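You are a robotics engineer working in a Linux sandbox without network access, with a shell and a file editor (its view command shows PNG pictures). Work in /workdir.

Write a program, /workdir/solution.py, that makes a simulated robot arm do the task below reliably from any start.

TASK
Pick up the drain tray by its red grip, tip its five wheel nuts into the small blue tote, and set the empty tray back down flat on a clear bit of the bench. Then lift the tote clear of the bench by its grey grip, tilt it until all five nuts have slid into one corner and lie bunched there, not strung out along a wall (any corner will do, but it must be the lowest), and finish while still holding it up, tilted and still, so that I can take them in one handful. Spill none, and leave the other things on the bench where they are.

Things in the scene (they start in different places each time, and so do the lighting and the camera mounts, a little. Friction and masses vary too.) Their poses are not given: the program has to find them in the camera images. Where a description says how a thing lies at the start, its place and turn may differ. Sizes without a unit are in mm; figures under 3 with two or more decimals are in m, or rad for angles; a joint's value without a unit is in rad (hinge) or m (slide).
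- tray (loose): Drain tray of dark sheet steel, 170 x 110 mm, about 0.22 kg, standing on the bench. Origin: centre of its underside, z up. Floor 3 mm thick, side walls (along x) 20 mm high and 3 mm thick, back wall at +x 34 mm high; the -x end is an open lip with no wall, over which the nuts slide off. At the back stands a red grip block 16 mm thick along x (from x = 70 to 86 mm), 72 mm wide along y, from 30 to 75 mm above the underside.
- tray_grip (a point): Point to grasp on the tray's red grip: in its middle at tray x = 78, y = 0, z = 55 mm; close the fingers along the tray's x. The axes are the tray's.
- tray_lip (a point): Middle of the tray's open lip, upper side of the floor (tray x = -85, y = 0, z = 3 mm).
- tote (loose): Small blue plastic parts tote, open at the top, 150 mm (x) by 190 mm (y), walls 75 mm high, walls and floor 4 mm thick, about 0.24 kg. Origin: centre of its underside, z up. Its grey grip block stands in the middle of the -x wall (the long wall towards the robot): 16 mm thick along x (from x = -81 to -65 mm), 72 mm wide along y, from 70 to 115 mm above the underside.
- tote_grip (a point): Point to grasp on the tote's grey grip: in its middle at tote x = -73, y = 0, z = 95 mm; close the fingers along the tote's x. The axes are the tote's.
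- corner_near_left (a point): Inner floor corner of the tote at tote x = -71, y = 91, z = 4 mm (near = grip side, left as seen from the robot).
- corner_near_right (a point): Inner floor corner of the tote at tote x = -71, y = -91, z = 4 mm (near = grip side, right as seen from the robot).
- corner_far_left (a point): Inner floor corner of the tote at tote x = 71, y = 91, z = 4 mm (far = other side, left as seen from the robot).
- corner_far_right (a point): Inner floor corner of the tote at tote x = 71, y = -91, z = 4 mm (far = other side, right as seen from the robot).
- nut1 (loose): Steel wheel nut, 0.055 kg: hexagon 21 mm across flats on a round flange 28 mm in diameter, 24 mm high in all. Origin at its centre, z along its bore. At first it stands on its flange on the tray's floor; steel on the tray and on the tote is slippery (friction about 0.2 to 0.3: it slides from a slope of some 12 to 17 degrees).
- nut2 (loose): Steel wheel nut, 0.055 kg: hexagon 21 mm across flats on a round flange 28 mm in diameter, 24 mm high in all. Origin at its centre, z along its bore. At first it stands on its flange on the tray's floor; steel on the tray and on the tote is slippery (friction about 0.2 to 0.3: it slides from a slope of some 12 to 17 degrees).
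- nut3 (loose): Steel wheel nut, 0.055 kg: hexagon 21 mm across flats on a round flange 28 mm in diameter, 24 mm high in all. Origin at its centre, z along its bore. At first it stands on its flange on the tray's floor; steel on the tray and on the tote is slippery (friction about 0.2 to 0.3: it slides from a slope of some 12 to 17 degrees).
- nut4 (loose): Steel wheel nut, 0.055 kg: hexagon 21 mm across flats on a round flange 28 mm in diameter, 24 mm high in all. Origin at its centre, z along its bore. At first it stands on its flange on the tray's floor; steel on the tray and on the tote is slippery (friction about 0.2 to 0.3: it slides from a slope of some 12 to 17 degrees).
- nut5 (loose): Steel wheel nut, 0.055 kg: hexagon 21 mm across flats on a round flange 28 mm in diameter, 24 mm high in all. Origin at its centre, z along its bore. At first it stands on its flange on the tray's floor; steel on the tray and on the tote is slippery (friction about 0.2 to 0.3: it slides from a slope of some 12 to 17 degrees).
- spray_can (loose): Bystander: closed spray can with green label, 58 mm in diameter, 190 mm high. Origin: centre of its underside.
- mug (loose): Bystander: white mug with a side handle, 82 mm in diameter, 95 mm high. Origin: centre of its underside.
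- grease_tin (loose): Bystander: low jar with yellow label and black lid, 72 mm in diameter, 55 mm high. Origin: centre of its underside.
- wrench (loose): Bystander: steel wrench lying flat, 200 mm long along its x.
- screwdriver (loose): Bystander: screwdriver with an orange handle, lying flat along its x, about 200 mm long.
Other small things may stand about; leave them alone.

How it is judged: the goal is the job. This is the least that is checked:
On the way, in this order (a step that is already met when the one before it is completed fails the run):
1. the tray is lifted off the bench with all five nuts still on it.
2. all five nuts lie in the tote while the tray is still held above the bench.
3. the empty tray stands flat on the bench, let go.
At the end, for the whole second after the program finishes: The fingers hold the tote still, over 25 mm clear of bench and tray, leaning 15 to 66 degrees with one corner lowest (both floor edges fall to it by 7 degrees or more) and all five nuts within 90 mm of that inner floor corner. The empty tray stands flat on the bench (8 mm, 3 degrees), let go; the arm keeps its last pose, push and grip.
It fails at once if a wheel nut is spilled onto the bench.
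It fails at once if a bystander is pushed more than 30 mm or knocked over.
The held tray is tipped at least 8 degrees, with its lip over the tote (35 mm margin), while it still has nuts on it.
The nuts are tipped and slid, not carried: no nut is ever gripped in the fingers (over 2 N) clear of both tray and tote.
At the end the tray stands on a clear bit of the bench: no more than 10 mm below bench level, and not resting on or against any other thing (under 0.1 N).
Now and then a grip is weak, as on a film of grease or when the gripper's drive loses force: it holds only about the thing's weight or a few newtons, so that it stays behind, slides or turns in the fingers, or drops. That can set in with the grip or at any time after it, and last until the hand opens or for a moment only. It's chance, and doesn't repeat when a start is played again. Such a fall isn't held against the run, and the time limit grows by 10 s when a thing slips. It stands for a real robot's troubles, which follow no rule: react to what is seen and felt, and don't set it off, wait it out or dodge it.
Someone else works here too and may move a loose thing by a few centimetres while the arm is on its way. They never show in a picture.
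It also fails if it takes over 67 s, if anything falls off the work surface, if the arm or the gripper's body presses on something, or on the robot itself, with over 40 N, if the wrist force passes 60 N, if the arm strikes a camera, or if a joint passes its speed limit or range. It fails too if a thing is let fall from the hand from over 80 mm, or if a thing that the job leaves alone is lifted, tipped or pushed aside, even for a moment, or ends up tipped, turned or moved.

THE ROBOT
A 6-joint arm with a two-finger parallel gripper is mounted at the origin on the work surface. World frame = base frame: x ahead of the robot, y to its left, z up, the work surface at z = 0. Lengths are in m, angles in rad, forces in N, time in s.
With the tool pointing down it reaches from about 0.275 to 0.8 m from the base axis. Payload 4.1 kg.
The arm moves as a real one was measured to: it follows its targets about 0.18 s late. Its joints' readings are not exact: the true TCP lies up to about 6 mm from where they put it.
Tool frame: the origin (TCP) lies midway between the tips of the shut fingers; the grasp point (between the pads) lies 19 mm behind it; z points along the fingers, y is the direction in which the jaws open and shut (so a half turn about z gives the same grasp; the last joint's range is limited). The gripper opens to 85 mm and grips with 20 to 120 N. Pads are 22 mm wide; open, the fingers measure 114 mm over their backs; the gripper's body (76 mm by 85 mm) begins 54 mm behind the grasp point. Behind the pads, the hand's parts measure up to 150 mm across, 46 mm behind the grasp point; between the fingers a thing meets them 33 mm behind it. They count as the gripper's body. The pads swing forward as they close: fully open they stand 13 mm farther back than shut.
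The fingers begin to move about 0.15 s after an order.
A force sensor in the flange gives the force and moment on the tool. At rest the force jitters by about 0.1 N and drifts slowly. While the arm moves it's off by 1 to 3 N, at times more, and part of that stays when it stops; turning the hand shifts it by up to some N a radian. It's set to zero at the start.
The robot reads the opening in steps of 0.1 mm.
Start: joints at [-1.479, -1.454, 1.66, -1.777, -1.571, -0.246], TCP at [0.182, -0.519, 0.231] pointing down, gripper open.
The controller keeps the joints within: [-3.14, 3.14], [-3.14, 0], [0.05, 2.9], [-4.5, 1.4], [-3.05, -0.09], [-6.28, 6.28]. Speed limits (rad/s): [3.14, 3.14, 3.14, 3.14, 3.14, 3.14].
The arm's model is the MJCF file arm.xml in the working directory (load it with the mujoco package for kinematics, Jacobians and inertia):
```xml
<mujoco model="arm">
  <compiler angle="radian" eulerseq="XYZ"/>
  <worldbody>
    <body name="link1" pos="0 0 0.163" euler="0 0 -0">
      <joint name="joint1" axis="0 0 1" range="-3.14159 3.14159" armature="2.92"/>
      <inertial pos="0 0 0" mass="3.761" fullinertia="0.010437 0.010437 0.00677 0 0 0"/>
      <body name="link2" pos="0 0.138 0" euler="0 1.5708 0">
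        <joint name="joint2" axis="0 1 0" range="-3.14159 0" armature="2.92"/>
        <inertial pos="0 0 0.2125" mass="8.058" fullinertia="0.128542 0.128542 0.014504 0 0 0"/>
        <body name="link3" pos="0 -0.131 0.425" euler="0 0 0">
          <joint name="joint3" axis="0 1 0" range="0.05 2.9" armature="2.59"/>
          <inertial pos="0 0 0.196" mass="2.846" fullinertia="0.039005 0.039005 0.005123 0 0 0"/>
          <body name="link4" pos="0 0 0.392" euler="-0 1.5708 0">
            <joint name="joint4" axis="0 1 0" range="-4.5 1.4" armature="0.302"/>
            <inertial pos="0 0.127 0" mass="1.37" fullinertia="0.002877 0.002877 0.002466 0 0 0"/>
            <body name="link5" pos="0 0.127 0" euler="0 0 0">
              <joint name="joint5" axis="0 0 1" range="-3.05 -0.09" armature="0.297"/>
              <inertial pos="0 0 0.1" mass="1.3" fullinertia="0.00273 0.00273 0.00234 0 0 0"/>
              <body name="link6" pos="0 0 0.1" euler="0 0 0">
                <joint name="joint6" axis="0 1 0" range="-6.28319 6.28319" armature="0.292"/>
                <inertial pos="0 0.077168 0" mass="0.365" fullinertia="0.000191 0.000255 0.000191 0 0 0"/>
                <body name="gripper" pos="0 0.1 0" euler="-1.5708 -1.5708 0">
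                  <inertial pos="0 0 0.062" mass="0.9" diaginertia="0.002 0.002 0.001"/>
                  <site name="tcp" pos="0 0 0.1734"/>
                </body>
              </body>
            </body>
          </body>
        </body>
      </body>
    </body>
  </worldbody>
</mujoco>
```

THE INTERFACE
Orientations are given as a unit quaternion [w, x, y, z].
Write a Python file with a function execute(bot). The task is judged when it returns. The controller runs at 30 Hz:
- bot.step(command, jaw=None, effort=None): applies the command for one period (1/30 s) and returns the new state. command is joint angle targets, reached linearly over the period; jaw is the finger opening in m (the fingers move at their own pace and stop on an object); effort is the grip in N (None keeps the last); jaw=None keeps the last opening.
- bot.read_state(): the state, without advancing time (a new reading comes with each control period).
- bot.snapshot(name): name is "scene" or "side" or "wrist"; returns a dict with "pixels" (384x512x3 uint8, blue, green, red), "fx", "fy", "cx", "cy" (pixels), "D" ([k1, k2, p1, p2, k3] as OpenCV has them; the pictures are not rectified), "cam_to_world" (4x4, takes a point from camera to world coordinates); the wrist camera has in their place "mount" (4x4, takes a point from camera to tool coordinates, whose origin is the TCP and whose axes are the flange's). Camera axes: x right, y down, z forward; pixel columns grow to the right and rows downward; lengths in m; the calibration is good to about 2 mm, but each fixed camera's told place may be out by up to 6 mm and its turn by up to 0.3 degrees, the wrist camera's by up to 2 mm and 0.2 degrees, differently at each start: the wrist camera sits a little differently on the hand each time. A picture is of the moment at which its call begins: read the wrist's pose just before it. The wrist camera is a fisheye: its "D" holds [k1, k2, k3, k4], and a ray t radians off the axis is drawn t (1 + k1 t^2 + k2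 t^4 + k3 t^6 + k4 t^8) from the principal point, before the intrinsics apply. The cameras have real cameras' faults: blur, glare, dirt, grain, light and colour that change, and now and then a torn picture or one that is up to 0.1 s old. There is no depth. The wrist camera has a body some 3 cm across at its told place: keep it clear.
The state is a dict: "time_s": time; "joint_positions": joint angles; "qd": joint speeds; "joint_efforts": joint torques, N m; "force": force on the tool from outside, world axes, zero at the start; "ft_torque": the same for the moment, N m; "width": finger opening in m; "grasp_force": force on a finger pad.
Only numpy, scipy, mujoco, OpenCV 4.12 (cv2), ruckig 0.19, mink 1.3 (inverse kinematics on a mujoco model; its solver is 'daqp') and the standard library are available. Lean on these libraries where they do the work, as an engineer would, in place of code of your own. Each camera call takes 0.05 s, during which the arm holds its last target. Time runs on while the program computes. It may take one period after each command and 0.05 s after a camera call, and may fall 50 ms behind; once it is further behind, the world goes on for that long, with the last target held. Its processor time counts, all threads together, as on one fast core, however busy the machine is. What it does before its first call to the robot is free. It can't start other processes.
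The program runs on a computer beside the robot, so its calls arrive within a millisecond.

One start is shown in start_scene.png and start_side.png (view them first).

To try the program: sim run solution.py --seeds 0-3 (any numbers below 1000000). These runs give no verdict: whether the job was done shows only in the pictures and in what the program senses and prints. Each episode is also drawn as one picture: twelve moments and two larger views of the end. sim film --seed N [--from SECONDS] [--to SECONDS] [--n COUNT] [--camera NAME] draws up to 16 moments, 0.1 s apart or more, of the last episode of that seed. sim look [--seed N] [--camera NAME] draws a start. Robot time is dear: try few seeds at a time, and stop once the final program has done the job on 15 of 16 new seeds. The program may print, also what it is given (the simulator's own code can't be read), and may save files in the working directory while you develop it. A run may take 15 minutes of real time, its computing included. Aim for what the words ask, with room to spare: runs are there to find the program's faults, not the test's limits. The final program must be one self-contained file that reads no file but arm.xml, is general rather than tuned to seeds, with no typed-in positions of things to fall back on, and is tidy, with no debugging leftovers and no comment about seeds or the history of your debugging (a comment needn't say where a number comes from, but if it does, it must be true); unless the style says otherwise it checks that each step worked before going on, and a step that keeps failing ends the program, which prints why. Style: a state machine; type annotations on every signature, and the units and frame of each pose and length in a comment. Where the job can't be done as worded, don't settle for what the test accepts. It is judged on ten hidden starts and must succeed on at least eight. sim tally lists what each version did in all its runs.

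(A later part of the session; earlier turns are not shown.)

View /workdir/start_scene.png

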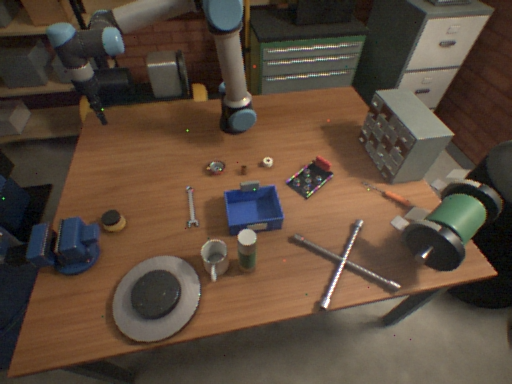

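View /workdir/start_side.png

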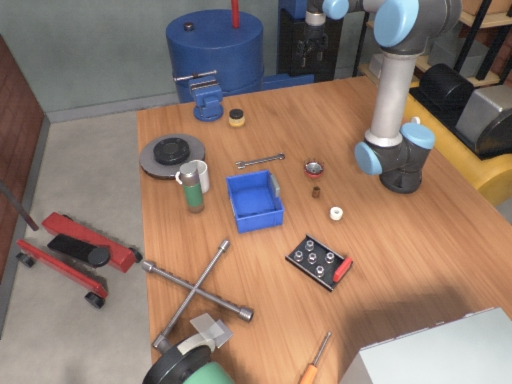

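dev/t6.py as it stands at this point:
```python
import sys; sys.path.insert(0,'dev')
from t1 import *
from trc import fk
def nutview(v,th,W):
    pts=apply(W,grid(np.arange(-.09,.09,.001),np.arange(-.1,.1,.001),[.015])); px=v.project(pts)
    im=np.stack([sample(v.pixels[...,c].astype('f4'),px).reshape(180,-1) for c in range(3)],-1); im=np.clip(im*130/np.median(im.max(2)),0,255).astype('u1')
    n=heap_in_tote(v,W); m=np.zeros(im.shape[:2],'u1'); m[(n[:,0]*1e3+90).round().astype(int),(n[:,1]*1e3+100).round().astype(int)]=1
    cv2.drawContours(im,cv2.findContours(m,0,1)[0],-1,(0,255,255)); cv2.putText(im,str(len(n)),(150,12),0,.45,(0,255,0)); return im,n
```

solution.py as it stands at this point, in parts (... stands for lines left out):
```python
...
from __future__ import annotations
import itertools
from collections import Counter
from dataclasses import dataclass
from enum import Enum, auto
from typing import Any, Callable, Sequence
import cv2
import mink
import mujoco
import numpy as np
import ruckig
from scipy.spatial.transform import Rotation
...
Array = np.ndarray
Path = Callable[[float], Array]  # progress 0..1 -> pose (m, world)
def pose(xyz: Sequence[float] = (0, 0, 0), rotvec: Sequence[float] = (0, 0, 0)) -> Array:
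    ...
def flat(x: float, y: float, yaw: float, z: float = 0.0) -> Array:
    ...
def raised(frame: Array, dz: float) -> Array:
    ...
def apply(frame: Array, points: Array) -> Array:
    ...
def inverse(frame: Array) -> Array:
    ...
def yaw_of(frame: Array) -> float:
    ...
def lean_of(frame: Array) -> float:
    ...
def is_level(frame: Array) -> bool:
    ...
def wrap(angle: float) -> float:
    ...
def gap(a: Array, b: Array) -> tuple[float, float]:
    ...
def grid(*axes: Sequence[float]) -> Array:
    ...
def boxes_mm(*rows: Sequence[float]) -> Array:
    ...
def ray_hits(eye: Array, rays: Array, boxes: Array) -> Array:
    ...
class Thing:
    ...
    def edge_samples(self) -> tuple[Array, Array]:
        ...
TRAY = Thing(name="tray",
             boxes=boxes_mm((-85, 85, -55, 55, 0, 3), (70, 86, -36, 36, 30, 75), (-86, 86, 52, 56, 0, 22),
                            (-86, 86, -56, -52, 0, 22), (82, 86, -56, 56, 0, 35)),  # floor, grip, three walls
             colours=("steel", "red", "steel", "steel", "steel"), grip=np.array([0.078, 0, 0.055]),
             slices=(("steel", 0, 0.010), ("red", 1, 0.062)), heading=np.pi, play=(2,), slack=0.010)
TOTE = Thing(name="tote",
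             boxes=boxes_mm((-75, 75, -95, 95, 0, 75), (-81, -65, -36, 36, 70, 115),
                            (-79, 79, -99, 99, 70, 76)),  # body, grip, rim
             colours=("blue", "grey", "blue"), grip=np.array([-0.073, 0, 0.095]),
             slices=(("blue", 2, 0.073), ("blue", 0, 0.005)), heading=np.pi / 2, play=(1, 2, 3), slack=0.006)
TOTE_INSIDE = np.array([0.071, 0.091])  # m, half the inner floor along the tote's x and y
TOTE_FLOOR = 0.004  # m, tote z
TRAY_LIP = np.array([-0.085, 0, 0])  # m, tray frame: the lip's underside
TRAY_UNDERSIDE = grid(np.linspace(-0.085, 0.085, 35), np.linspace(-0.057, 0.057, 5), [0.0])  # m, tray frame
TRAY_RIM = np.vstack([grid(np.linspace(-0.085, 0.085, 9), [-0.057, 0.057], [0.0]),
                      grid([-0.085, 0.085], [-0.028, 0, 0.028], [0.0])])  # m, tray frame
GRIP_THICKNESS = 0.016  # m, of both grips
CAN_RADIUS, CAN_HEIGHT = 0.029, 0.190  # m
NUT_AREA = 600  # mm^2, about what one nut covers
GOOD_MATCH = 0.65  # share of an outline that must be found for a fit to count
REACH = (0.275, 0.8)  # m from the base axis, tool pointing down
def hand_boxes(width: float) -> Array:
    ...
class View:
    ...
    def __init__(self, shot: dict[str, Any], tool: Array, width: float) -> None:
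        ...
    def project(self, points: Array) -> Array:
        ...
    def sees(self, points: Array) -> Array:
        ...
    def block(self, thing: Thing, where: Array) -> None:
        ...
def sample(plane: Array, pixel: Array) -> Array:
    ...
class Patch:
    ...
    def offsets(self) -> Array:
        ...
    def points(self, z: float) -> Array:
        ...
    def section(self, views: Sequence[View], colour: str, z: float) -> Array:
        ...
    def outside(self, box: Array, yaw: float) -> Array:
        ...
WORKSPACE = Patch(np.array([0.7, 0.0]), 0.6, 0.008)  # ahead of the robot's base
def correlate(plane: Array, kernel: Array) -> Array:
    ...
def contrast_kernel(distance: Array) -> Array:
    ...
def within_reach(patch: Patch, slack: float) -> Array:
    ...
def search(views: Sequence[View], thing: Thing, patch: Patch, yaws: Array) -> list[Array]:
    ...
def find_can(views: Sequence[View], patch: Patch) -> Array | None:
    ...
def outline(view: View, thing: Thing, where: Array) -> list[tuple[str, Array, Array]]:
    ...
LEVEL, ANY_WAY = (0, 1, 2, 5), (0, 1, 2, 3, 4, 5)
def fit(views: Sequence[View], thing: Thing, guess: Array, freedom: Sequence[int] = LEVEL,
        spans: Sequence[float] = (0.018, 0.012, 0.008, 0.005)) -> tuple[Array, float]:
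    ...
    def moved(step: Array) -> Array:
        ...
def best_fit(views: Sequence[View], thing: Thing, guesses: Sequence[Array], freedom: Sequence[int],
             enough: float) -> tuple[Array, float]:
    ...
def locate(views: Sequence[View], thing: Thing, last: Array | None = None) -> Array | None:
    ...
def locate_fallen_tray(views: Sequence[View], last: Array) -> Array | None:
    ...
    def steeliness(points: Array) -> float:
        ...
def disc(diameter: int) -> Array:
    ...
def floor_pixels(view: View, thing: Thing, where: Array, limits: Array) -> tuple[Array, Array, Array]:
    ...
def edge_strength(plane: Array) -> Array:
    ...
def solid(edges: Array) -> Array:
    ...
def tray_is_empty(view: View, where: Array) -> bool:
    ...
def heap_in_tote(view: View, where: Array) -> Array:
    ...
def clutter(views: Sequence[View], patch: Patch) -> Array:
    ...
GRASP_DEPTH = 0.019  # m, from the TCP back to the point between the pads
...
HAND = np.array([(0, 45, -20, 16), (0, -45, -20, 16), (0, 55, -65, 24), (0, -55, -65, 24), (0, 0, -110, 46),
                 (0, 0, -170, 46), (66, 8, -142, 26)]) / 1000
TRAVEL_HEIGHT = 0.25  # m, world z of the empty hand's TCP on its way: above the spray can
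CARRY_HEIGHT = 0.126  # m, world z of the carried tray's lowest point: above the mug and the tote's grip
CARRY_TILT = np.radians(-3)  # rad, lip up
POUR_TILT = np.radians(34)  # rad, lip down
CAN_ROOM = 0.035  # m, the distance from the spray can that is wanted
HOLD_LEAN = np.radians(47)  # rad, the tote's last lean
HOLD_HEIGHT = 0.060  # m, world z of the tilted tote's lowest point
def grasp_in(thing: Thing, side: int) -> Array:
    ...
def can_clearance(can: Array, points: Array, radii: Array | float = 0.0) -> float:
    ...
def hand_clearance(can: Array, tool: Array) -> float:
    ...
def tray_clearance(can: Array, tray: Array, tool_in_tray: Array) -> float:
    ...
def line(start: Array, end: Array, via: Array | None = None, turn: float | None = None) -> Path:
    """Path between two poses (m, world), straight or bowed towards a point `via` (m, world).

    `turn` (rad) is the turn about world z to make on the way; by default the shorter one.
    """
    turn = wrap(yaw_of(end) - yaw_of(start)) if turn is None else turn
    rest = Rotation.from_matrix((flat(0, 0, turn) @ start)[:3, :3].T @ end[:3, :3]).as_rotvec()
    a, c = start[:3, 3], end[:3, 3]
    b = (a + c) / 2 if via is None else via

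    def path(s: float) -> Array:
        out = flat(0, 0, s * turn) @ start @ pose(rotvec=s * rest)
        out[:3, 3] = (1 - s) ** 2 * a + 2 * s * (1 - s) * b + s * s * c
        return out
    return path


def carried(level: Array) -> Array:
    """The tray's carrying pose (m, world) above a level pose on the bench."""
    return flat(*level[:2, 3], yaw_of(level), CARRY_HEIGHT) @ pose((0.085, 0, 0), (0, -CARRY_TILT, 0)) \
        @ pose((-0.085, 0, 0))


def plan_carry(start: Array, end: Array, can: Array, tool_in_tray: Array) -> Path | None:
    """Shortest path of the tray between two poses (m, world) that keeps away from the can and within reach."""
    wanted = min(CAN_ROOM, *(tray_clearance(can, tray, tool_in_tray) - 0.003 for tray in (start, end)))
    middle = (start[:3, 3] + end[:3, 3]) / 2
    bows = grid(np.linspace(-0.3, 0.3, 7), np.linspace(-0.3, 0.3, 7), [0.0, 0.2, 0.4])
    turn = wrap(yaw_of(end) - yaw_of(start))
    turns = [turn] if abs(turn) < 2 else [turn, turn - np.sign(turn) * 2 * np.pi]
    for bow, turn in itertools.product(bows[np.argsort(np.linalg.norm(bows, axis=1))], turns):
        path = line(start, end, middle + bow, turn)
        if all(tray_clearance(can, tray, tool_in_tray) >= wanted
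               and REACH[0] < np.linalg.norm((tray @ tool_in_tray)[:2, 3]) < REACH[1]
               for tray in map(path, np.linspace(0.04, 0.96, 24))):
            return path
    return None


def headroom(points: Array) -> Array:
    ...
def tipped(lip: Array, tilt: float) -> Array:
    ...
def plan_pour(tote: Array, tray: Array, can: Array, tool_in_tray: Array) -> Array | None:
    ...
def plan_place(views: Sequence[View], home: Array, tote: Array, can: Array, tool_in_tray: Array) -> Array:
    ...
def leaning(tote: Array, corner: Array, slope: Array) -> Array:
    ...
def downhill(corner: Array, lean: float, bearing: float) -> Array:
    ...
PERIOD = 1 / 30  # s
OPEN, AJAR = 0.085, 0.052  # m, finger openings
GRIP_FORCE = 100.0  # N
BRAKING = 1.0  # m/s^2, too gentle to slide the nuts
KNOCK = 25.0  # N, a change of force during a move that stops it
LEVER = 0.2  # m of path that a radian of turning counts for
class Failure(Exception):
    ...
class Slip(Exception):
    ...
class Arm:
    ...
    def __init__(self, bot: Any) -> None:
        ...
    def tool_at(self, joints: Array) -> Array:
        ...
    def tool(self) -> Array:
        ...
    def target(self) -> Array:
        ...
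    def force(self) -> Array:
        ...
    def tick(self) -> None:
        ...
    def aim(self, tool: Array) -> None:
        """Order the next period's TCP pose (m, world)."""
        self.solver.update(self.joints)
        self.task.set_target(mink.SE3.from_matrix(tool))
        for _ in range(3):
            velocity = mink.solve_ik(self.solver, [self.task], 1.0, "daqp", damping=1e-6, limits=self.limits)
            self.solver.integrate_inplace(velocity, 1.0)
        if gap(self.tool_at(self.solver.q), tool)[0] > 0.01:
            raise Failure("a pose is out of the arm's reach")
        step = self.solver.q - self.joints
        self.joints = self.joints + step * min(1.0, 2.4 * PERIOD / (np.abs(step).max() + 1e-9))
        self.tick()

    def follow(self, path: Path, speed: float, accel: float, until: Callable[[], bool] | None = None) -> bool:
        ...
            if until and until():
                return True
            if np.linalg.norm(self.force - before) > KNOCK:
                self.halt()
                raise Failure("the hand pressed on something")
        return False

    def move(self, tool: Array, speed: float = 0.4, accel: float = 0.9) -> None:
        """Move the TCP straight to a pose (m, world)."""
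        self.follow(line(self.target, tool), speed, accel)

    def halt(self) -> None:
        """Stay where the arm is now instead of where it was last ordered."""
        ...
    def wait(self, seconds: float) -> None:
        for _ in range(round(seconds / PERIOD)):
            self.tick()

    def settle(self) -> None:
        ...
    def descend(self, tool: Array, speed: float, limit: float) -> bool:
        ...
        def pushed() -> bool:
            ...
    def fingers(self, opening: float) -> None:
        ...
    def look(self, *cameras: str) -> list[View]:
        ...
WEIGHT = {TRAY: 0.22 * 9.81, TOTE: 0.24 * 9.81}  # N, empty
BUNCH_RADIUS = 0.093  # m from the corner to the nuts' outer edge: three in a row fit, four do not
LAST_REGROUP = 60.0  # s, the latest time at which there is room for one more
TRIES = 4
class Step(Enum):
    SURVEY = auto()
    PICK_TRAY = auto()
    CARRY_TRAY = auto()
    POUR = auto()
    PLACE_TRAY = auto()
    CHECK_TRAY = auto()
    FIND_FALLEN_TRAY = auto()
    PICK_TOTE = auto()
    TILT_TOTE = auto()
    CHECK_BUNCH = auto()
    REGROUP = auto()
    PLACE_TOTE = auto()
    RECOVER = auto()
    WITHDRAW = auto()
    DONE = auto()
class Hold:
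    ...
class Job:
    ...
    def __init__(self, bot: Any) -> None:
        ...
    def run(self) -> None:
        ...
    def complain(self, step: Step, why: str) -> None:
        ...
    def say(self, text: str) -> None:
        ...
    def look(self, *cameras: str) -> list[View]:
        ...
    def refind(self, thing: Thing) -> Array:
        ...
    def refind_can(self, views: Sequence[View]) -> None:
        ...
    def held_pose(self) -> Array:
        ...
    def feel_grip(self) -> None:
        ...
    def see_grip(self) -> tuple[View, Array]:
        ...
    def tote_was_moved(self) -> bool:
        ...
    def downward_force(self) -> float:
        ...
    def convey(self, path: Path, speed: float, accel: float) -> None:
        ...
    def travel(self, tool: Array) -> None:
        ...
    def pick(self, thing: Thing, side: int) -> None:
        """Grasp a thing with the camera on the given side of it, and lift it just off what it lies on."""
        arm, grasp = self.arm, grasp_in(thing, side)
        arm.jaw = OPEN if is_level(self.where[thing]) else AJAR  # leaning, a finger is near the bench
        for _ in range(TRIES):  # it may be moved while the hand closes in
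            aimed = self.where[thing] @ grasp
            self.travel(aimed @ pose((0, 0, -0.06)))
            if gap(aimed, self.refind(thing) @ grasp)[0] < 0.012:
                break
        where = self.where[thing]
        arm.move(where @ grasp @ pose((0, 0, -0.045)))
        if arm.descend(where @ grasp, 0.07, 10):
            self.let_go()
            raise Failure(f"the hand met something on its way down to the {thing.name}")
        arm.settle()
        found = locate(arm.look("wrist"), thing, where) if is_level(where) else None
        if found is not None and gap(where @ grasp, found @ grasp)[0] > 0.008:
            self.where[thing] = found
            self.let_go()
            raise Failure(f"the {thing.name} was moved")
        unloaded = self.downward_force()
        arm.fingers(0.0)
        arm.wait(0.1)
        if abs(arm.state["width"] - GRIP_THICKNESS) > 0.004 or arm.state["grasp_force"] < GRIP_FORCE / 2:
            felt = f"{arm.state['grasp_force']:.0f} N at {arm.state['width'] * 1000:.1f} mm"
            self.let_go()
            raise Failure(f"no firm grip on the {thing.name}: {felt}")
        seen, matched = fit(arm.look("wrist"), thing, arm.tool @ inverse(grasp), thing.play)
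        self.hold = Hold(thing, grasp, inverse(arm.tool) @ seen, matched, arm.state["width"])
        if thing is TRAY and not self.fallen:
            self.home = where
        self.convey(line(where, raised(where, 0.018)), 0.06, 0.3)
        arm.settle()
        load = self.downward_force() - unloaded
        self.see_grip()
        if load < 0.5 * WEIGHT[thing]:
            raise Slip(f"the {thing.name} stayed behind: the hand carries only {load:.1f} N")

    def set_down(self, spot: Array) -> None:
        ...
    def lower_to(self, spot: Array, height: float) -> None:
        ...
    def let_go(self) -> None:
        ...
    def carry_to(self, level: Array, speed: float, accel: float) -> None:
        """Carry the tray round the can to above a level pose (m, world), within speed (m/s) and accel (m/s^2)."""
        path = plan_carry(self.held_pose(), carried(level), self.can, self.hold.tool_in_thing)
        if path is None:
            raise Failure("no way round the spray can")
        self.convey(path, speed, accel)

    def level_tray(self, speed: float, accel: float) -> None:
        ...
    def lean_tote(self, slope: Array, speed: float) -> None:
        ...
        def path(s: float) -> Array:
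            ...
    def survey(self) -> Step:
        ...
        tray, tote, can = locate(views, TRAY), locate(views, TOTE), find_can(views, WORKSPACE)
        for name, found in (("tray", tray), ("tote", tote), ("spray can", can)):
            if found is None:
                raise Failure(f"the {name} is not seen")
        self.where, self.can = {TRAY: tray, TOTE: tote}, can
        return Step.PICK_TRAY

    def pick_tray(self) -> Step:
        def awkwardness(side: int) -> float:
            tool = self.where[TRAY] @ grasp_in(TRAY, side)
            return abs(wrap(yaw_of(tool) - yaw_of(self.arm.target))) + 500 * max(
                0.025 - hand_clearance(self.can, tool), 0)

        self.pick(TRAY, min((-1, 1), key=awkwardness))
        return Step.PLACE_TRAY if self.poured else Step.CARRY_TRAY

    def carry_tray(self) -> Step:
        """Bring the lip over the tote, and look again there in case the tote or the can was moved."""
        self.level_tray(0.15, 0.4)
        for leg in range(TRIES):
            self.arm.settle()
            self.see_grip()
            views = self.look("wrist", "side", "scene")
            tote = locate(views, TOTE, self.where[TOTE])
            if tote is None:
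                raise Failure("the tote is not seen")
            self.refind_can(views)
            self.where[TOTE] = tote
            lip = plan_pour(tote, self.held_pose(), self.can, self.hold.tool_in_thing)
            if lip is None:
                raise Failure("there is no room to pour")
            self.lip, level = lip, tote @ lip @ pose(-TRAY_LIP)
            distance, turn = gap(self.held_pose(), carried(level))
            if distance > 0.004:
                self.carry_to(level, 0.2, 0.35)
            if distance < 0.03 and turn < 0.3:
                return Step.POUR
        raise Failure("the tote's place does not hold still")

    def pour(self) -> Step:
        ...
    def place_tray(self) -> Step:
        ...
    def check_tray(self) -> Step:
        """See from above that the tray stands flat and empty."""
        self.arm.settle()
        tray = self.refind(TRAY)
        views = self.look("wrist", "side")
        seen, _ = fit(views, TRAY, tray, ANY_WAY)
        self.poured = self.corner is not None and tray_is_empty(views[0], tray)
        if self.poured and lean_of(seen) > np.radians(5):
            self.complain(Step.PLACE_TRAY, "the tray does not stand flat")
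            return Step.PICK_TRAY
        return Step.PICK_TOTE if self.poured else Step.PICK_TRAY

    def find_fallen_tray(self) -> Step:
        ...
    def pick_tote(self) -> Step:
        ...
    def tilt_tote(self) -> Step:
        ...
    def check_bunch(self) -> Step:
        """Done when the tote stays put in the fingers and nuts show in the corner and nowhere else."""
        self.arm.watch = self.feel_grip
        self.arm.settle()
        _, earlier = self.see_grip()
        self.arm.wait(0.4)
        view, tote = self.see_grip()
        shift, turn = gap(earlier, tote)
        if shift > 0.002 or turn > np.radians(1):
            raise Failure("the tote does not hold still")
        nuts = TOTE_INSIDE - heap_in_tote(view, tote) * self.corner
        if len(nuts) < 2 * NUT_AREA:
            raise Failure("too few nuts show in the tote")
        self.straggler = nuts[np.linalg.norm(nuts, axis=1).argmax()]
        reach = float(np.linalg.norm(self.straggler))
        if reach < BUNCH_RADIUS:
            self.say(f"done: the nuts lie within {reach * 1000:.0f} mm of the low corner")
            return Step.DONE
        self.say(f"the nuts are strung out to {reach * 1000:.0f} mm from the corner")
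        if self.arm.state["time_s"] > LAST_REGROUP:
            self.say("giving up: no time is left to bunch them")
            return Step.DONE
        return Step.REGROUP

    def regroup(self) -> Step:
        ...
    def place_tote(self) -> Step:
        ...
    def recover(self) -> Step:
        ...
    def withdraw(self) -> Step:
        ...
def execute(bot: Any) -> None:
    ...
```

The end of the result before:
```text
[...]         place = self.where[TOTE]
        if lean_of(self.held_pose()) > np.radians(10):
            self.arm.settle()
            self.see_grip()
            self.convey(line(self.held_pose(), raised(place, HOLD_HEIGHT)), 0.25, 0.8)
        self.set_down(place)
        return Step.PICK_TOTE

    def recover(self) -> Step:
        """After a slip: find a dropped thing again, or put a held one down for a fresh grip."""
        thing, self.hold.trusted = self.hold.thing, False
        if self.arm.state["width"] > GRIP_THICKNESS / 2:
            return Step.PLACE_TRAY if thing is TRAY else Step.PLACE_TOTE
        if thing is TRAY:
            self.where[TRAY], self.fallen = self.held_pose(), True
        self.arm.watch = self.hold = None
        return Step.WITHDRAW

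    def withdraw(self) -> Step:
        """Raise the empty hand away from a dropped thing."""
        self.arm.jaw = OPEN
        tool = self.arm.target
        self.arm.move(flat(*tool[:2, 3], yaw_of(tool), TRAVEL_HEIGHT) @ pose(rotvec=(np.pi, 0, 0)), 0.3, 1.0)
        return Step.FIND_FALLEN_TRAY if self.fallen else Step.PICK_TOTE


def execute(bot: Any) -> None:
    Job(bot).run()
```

```bash
cd /workdir; python - <<'E'
s=open('dev/src.py').read()
def rep(a,b):
    global s
    assert s.count(a)>=1,a
    s=s.replace(a,b)
def between(a,b,new):
    global s
    i=s.index(a); j=s.index(b,i); s=s[:i]+new+s[j:]
rep('''def plan_carry(start: Array, end: Array, can: Array, tool_in_tray: Array) -> Path | None:
    """Shortest path of the tray between two poses (m, world) that keeps away from the can and within reach."""''','''def plan_carry(start: Array, end: Array, turns: Sequence[float], can: Array, tool_in_tray: Array) -> Path | None:
    """Shortest path of the tray between two poses (m, world) that keeps away from the can and within reach.

    turns: the turns (rad) about world z that it may make on the way, in order of preference.
    """''')
rep('''    turn = wrap(yaw_of(end) - yaw_of(start))
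    turns = [turn] if abs(turn) < 2 else [turn, turn - np.sign(turn) * 2 * np.pi]
''','')
rep('''        path = plan_carry(self.held_pose(), carried(level), self.can, self.hold.tool_in_thing)
''','''        start, end, grasp = self.held_pose(), carried(level), self.hold.tool_in_thing
        path = plan_carry(start, end, self.arm.turns_to(end @ grasp), self.can, grasp)
''')
rep('''        self.follow(line(self.target, tool), speed, accel)
''','''        self.follow(line(self.target, tool, turn=self.turns_to(tool)[0]), speed, accel)
''')
rep('''    def move(self''','''    def turns_to(self, tool: Array) -> list[float]:
        """The sensible turns (rad) about world z that reach a TCP pose (m, world) in the last joint's range."""
        start = self.target
        short = wrap(yaw_of(tool) - yaw_of(start))
        long = short - np.copysign(2 * np.pi, short)
        swing = wrap(np.arctan2(tool[1, 3], tool[0, 3]) - np.arctan2(start[1, 3], start[0, 3]))  # of the base
        limit = self.model.jnt_range[5, 1] - 0.6
        if abs(short) > 0.3 and abs(self.joints[5] + swing - short) > limit:
            return [long]
        return [short, long] if abs(short) > 2 and abs(self.joints[5] + swing - long) < limit else [short]

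    def move(self''')
rep('''        if gap(self.tool_at(self.solver.q), tool)[0] > 0.01:
''','''        distance, turn = gap(self.tool_at(self.solver.q), tool)
        if distance > 0.01 or turn > 0.05:
''')
rep('''            raise Failure("the tote does not hold still")''','''            raise (Slip if self.failures[Step.CHECK_BUNCH] else Failure)("the tote does not hold still")''')
rep("arm.descend(where @ grasp, 0.07, 10)","arm.descend(where @ grasp, 0.05, 8)")
rep('''        self.poured = self.corner is not None and tray_is_empty(views[0], tray)
''','''        expected_empty = self.poured
        self.poured = self.corner is not None and tray_is_empty(views[0], tray)
        if expected_empty and not self.poured:
            self.complain(Step.POUR, "nuts are still on the tray")
''')
rep("for leg in range","for _ in range")
rep('''            return abs(wrap(yaw_of(tool) - yaw_of(self.arm.target))) + 500 * max(
                0.025 - hand_clearance(self.can, tool), 0)
''','''            crowding = max(0.025 - hand_clearance(self.can, tool), 0)  # m
            return abs(wrap(yaw_of(tool) - yaw_of(self.arm.target))) + 500 * crowding
''')
rep('''    def pick_tray(self) -> Step:
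''','''    def pick_tray(self) -> Step:
        """Grasp the tray the way round that needs less turning, unless the camera would then be near the can."""
''')
rep("and nuts show in the corner and nowhere else.","and the heap of nuts is close to the corner.")
open('dev/src.py','w').write(s)
E
cat > dev/t17.py <<'E'
import sys; sys.path.insert(0,'dev')
from t6 import *
for f in sorted(glob.glob('data/[b-r]*_*')):
    st,sh=pickle.load(open(f,'rb')); V=lambda x:View(x,fk(x['st']['joint_positions']),x['st']['width']); v0=[V(x) for x in sh[:2]]
    tote=locate(v0,TOTE); o=[f[5:-4],f'start {fit(v0,TOTE,tote)[1]:.2f} {fit(v0,TRAY,locate(v0,TRAY))[1]:.2f} |']
    for i,x in enumerate(sh):
        if x['name']=='side' and sh[i-1]['name']=='wrist' and x['st']['width']<.02 and len(o)<6:
            vs=[V(y) for y in sh[i-1:i+2]]; T=fk(x['st']['joint_positions']); sd=-1 if T[0,0]>0 or f[5:12]=='c_22187' else 1
            [v.block(TRAY.boxes,T@inverse(grasp_in(TRAY,sd))) for v in vs]; r=locate(vs,TOTE,tote)
            if r is None: o.append('None'); continue
            tote=r; o.append(f'{fit(vs,TOTE,r)[1]:.2f}('+' '.join(f'{fit([v],TOTE,r,spans=(.008,))[1]:.1f}' for v in vs)+')')
    print(*o)
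E
python dev/t17.py
```

```text
b_13152 start 0.83 0.90 | 0.92(1.0 1.0 0.8) 0.91(1.0 1.0 0.7) 0.93(1.0 1.0 0.8)
b_13153 start 1.00 0.85 | 0.99(0.9 1.0 1.0) 1.00(1.0 1.0 1.0) 1.00(1.0 1.0 1.0)
b_13154 start 0.95 0.89 | 0.98(1.0 1.0 0.9) 0.91(1.0 0.9 0.9) 0.91(1.0 0.9 0.8)
b_13156 start 0.99 0.78 | 0.99(1.0 1.0 1.0) 0.97(0.9 1.0 1.0) 0.99(1.0 1.0 1.0)
c_22184 start 0.90 0.91 | 0.93(1.0 0.8 1.0) 0.88(0.9 0.8 1.0) 0.88(0.9 0.8 1.0)
c_22186 start 0.99 0.92 |
c_22187 start 0.93 0.76 | 0.88(0.8 0.9 0.9) 0.90(1.0 0.9 0.9) 0.87(1.0 0.9 0.9)
c_22189 start 1.00 0.88 | 1.00(0.9 1.0 1.0) 1.00(1.0 1.0 1.0) 1.00(1.0 1.0 1.0)
d_2870 start 0.99 0.86 |
d_2932 start 1.00 0.95 | 1.00(1.0 1.0 1.0) 0.98(1.0 1.0 1.0) 1.00(1.0 0.8 1.0)
d_29409 start 0.99 0.92 | 1.00(1.0 1.0 1.0) 0.99(0.9 1.0 1.0) 1.00(0.9 1.0 1.0)
d_29410 start 0.96 0.91 | 0.95(1.0 1.0 0.9) 0.93(1.0 1.0 0.8) 0.92(1.0 1.0 0.8)
d_29411 start 0.98 0.87 | 0.98(1.0 0.9 1.0) 0.96(1.0 0.8 1.0)
d_29413 start 1.00 0.95 | 1.00(1.0 1.0 1.0) 0.99(1.0 1.0 1.0) 0.99(1.0 1.0 1.0)
d_4204 start 0.95 0.81 | 0.96(1.0 1.0 0.9) 0.94(1.0 1.0 0.9) 0.94(1.0 1.0 0.9)
d_7810 start 0.97 0.88 | 0.97(1.0 1.0 0.9) 0.95(1.0 1.0 0.9) 0.95(1.0 1.0 0.9)
e_16006 start 0.99 0.92 | 1.00(1.0 1.0 1.0) 1.00(0.9 1.0 1.0) 1.00(0.9 1.0 1.0)
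e_16008 start 0.98 0.87 | 0.98(1.0 0.9 1.0) 0.97(1.0 0.8 1.0) 0.97(1.0 0.9 1.0)
e_16009 start 0.99 0.86 | 0.98(1.0 1.0 1.0) 0.97(1.0 1.0 0.9) 0.97(1.0 1.0 0.9)
e_16011 start 0.96 0.85 | 0.96(1.0 1.0 0.9) 1.00(1.0 1.0 1.0) 0.95(0.9 1.0 1.0) 0.96(0.9 1.0 1.0)
i1_27624 start 0.96 0.91 | 0.95(1.0 1.0 0.9) 0.93(1.0 1.0 0.8) 0.89(1.0 0.9 0.8)
i2_29706 start 0.95 0.81 | 0.96(1.0 1.0 0.9) 0.94(1.0 1.0 0.9) 0.95(1.0 1.0 0.9)
i3_814 start 1.00 0.95 | 1.00(1.0 1.0 1.0) 1.00(1.0 1.0 1.0) 0.98(0.9 1.0 1.0) 0.98(0.9 1.0 1.0)
i4_817 start 1.00 0.95 | 1.00(1.0 1.0 1.0) 1.00(1.0 1.0 1.0) 0.99(1.0 1.0 1.0)
i5_811 start 1.00 0.88 | 1.00(0.9 1.0 1.0) 1.00(1.0 1.0 1.0) 1.00(1.0 1.0 1.0) 1.00(1.0 1.0 1.0)
```

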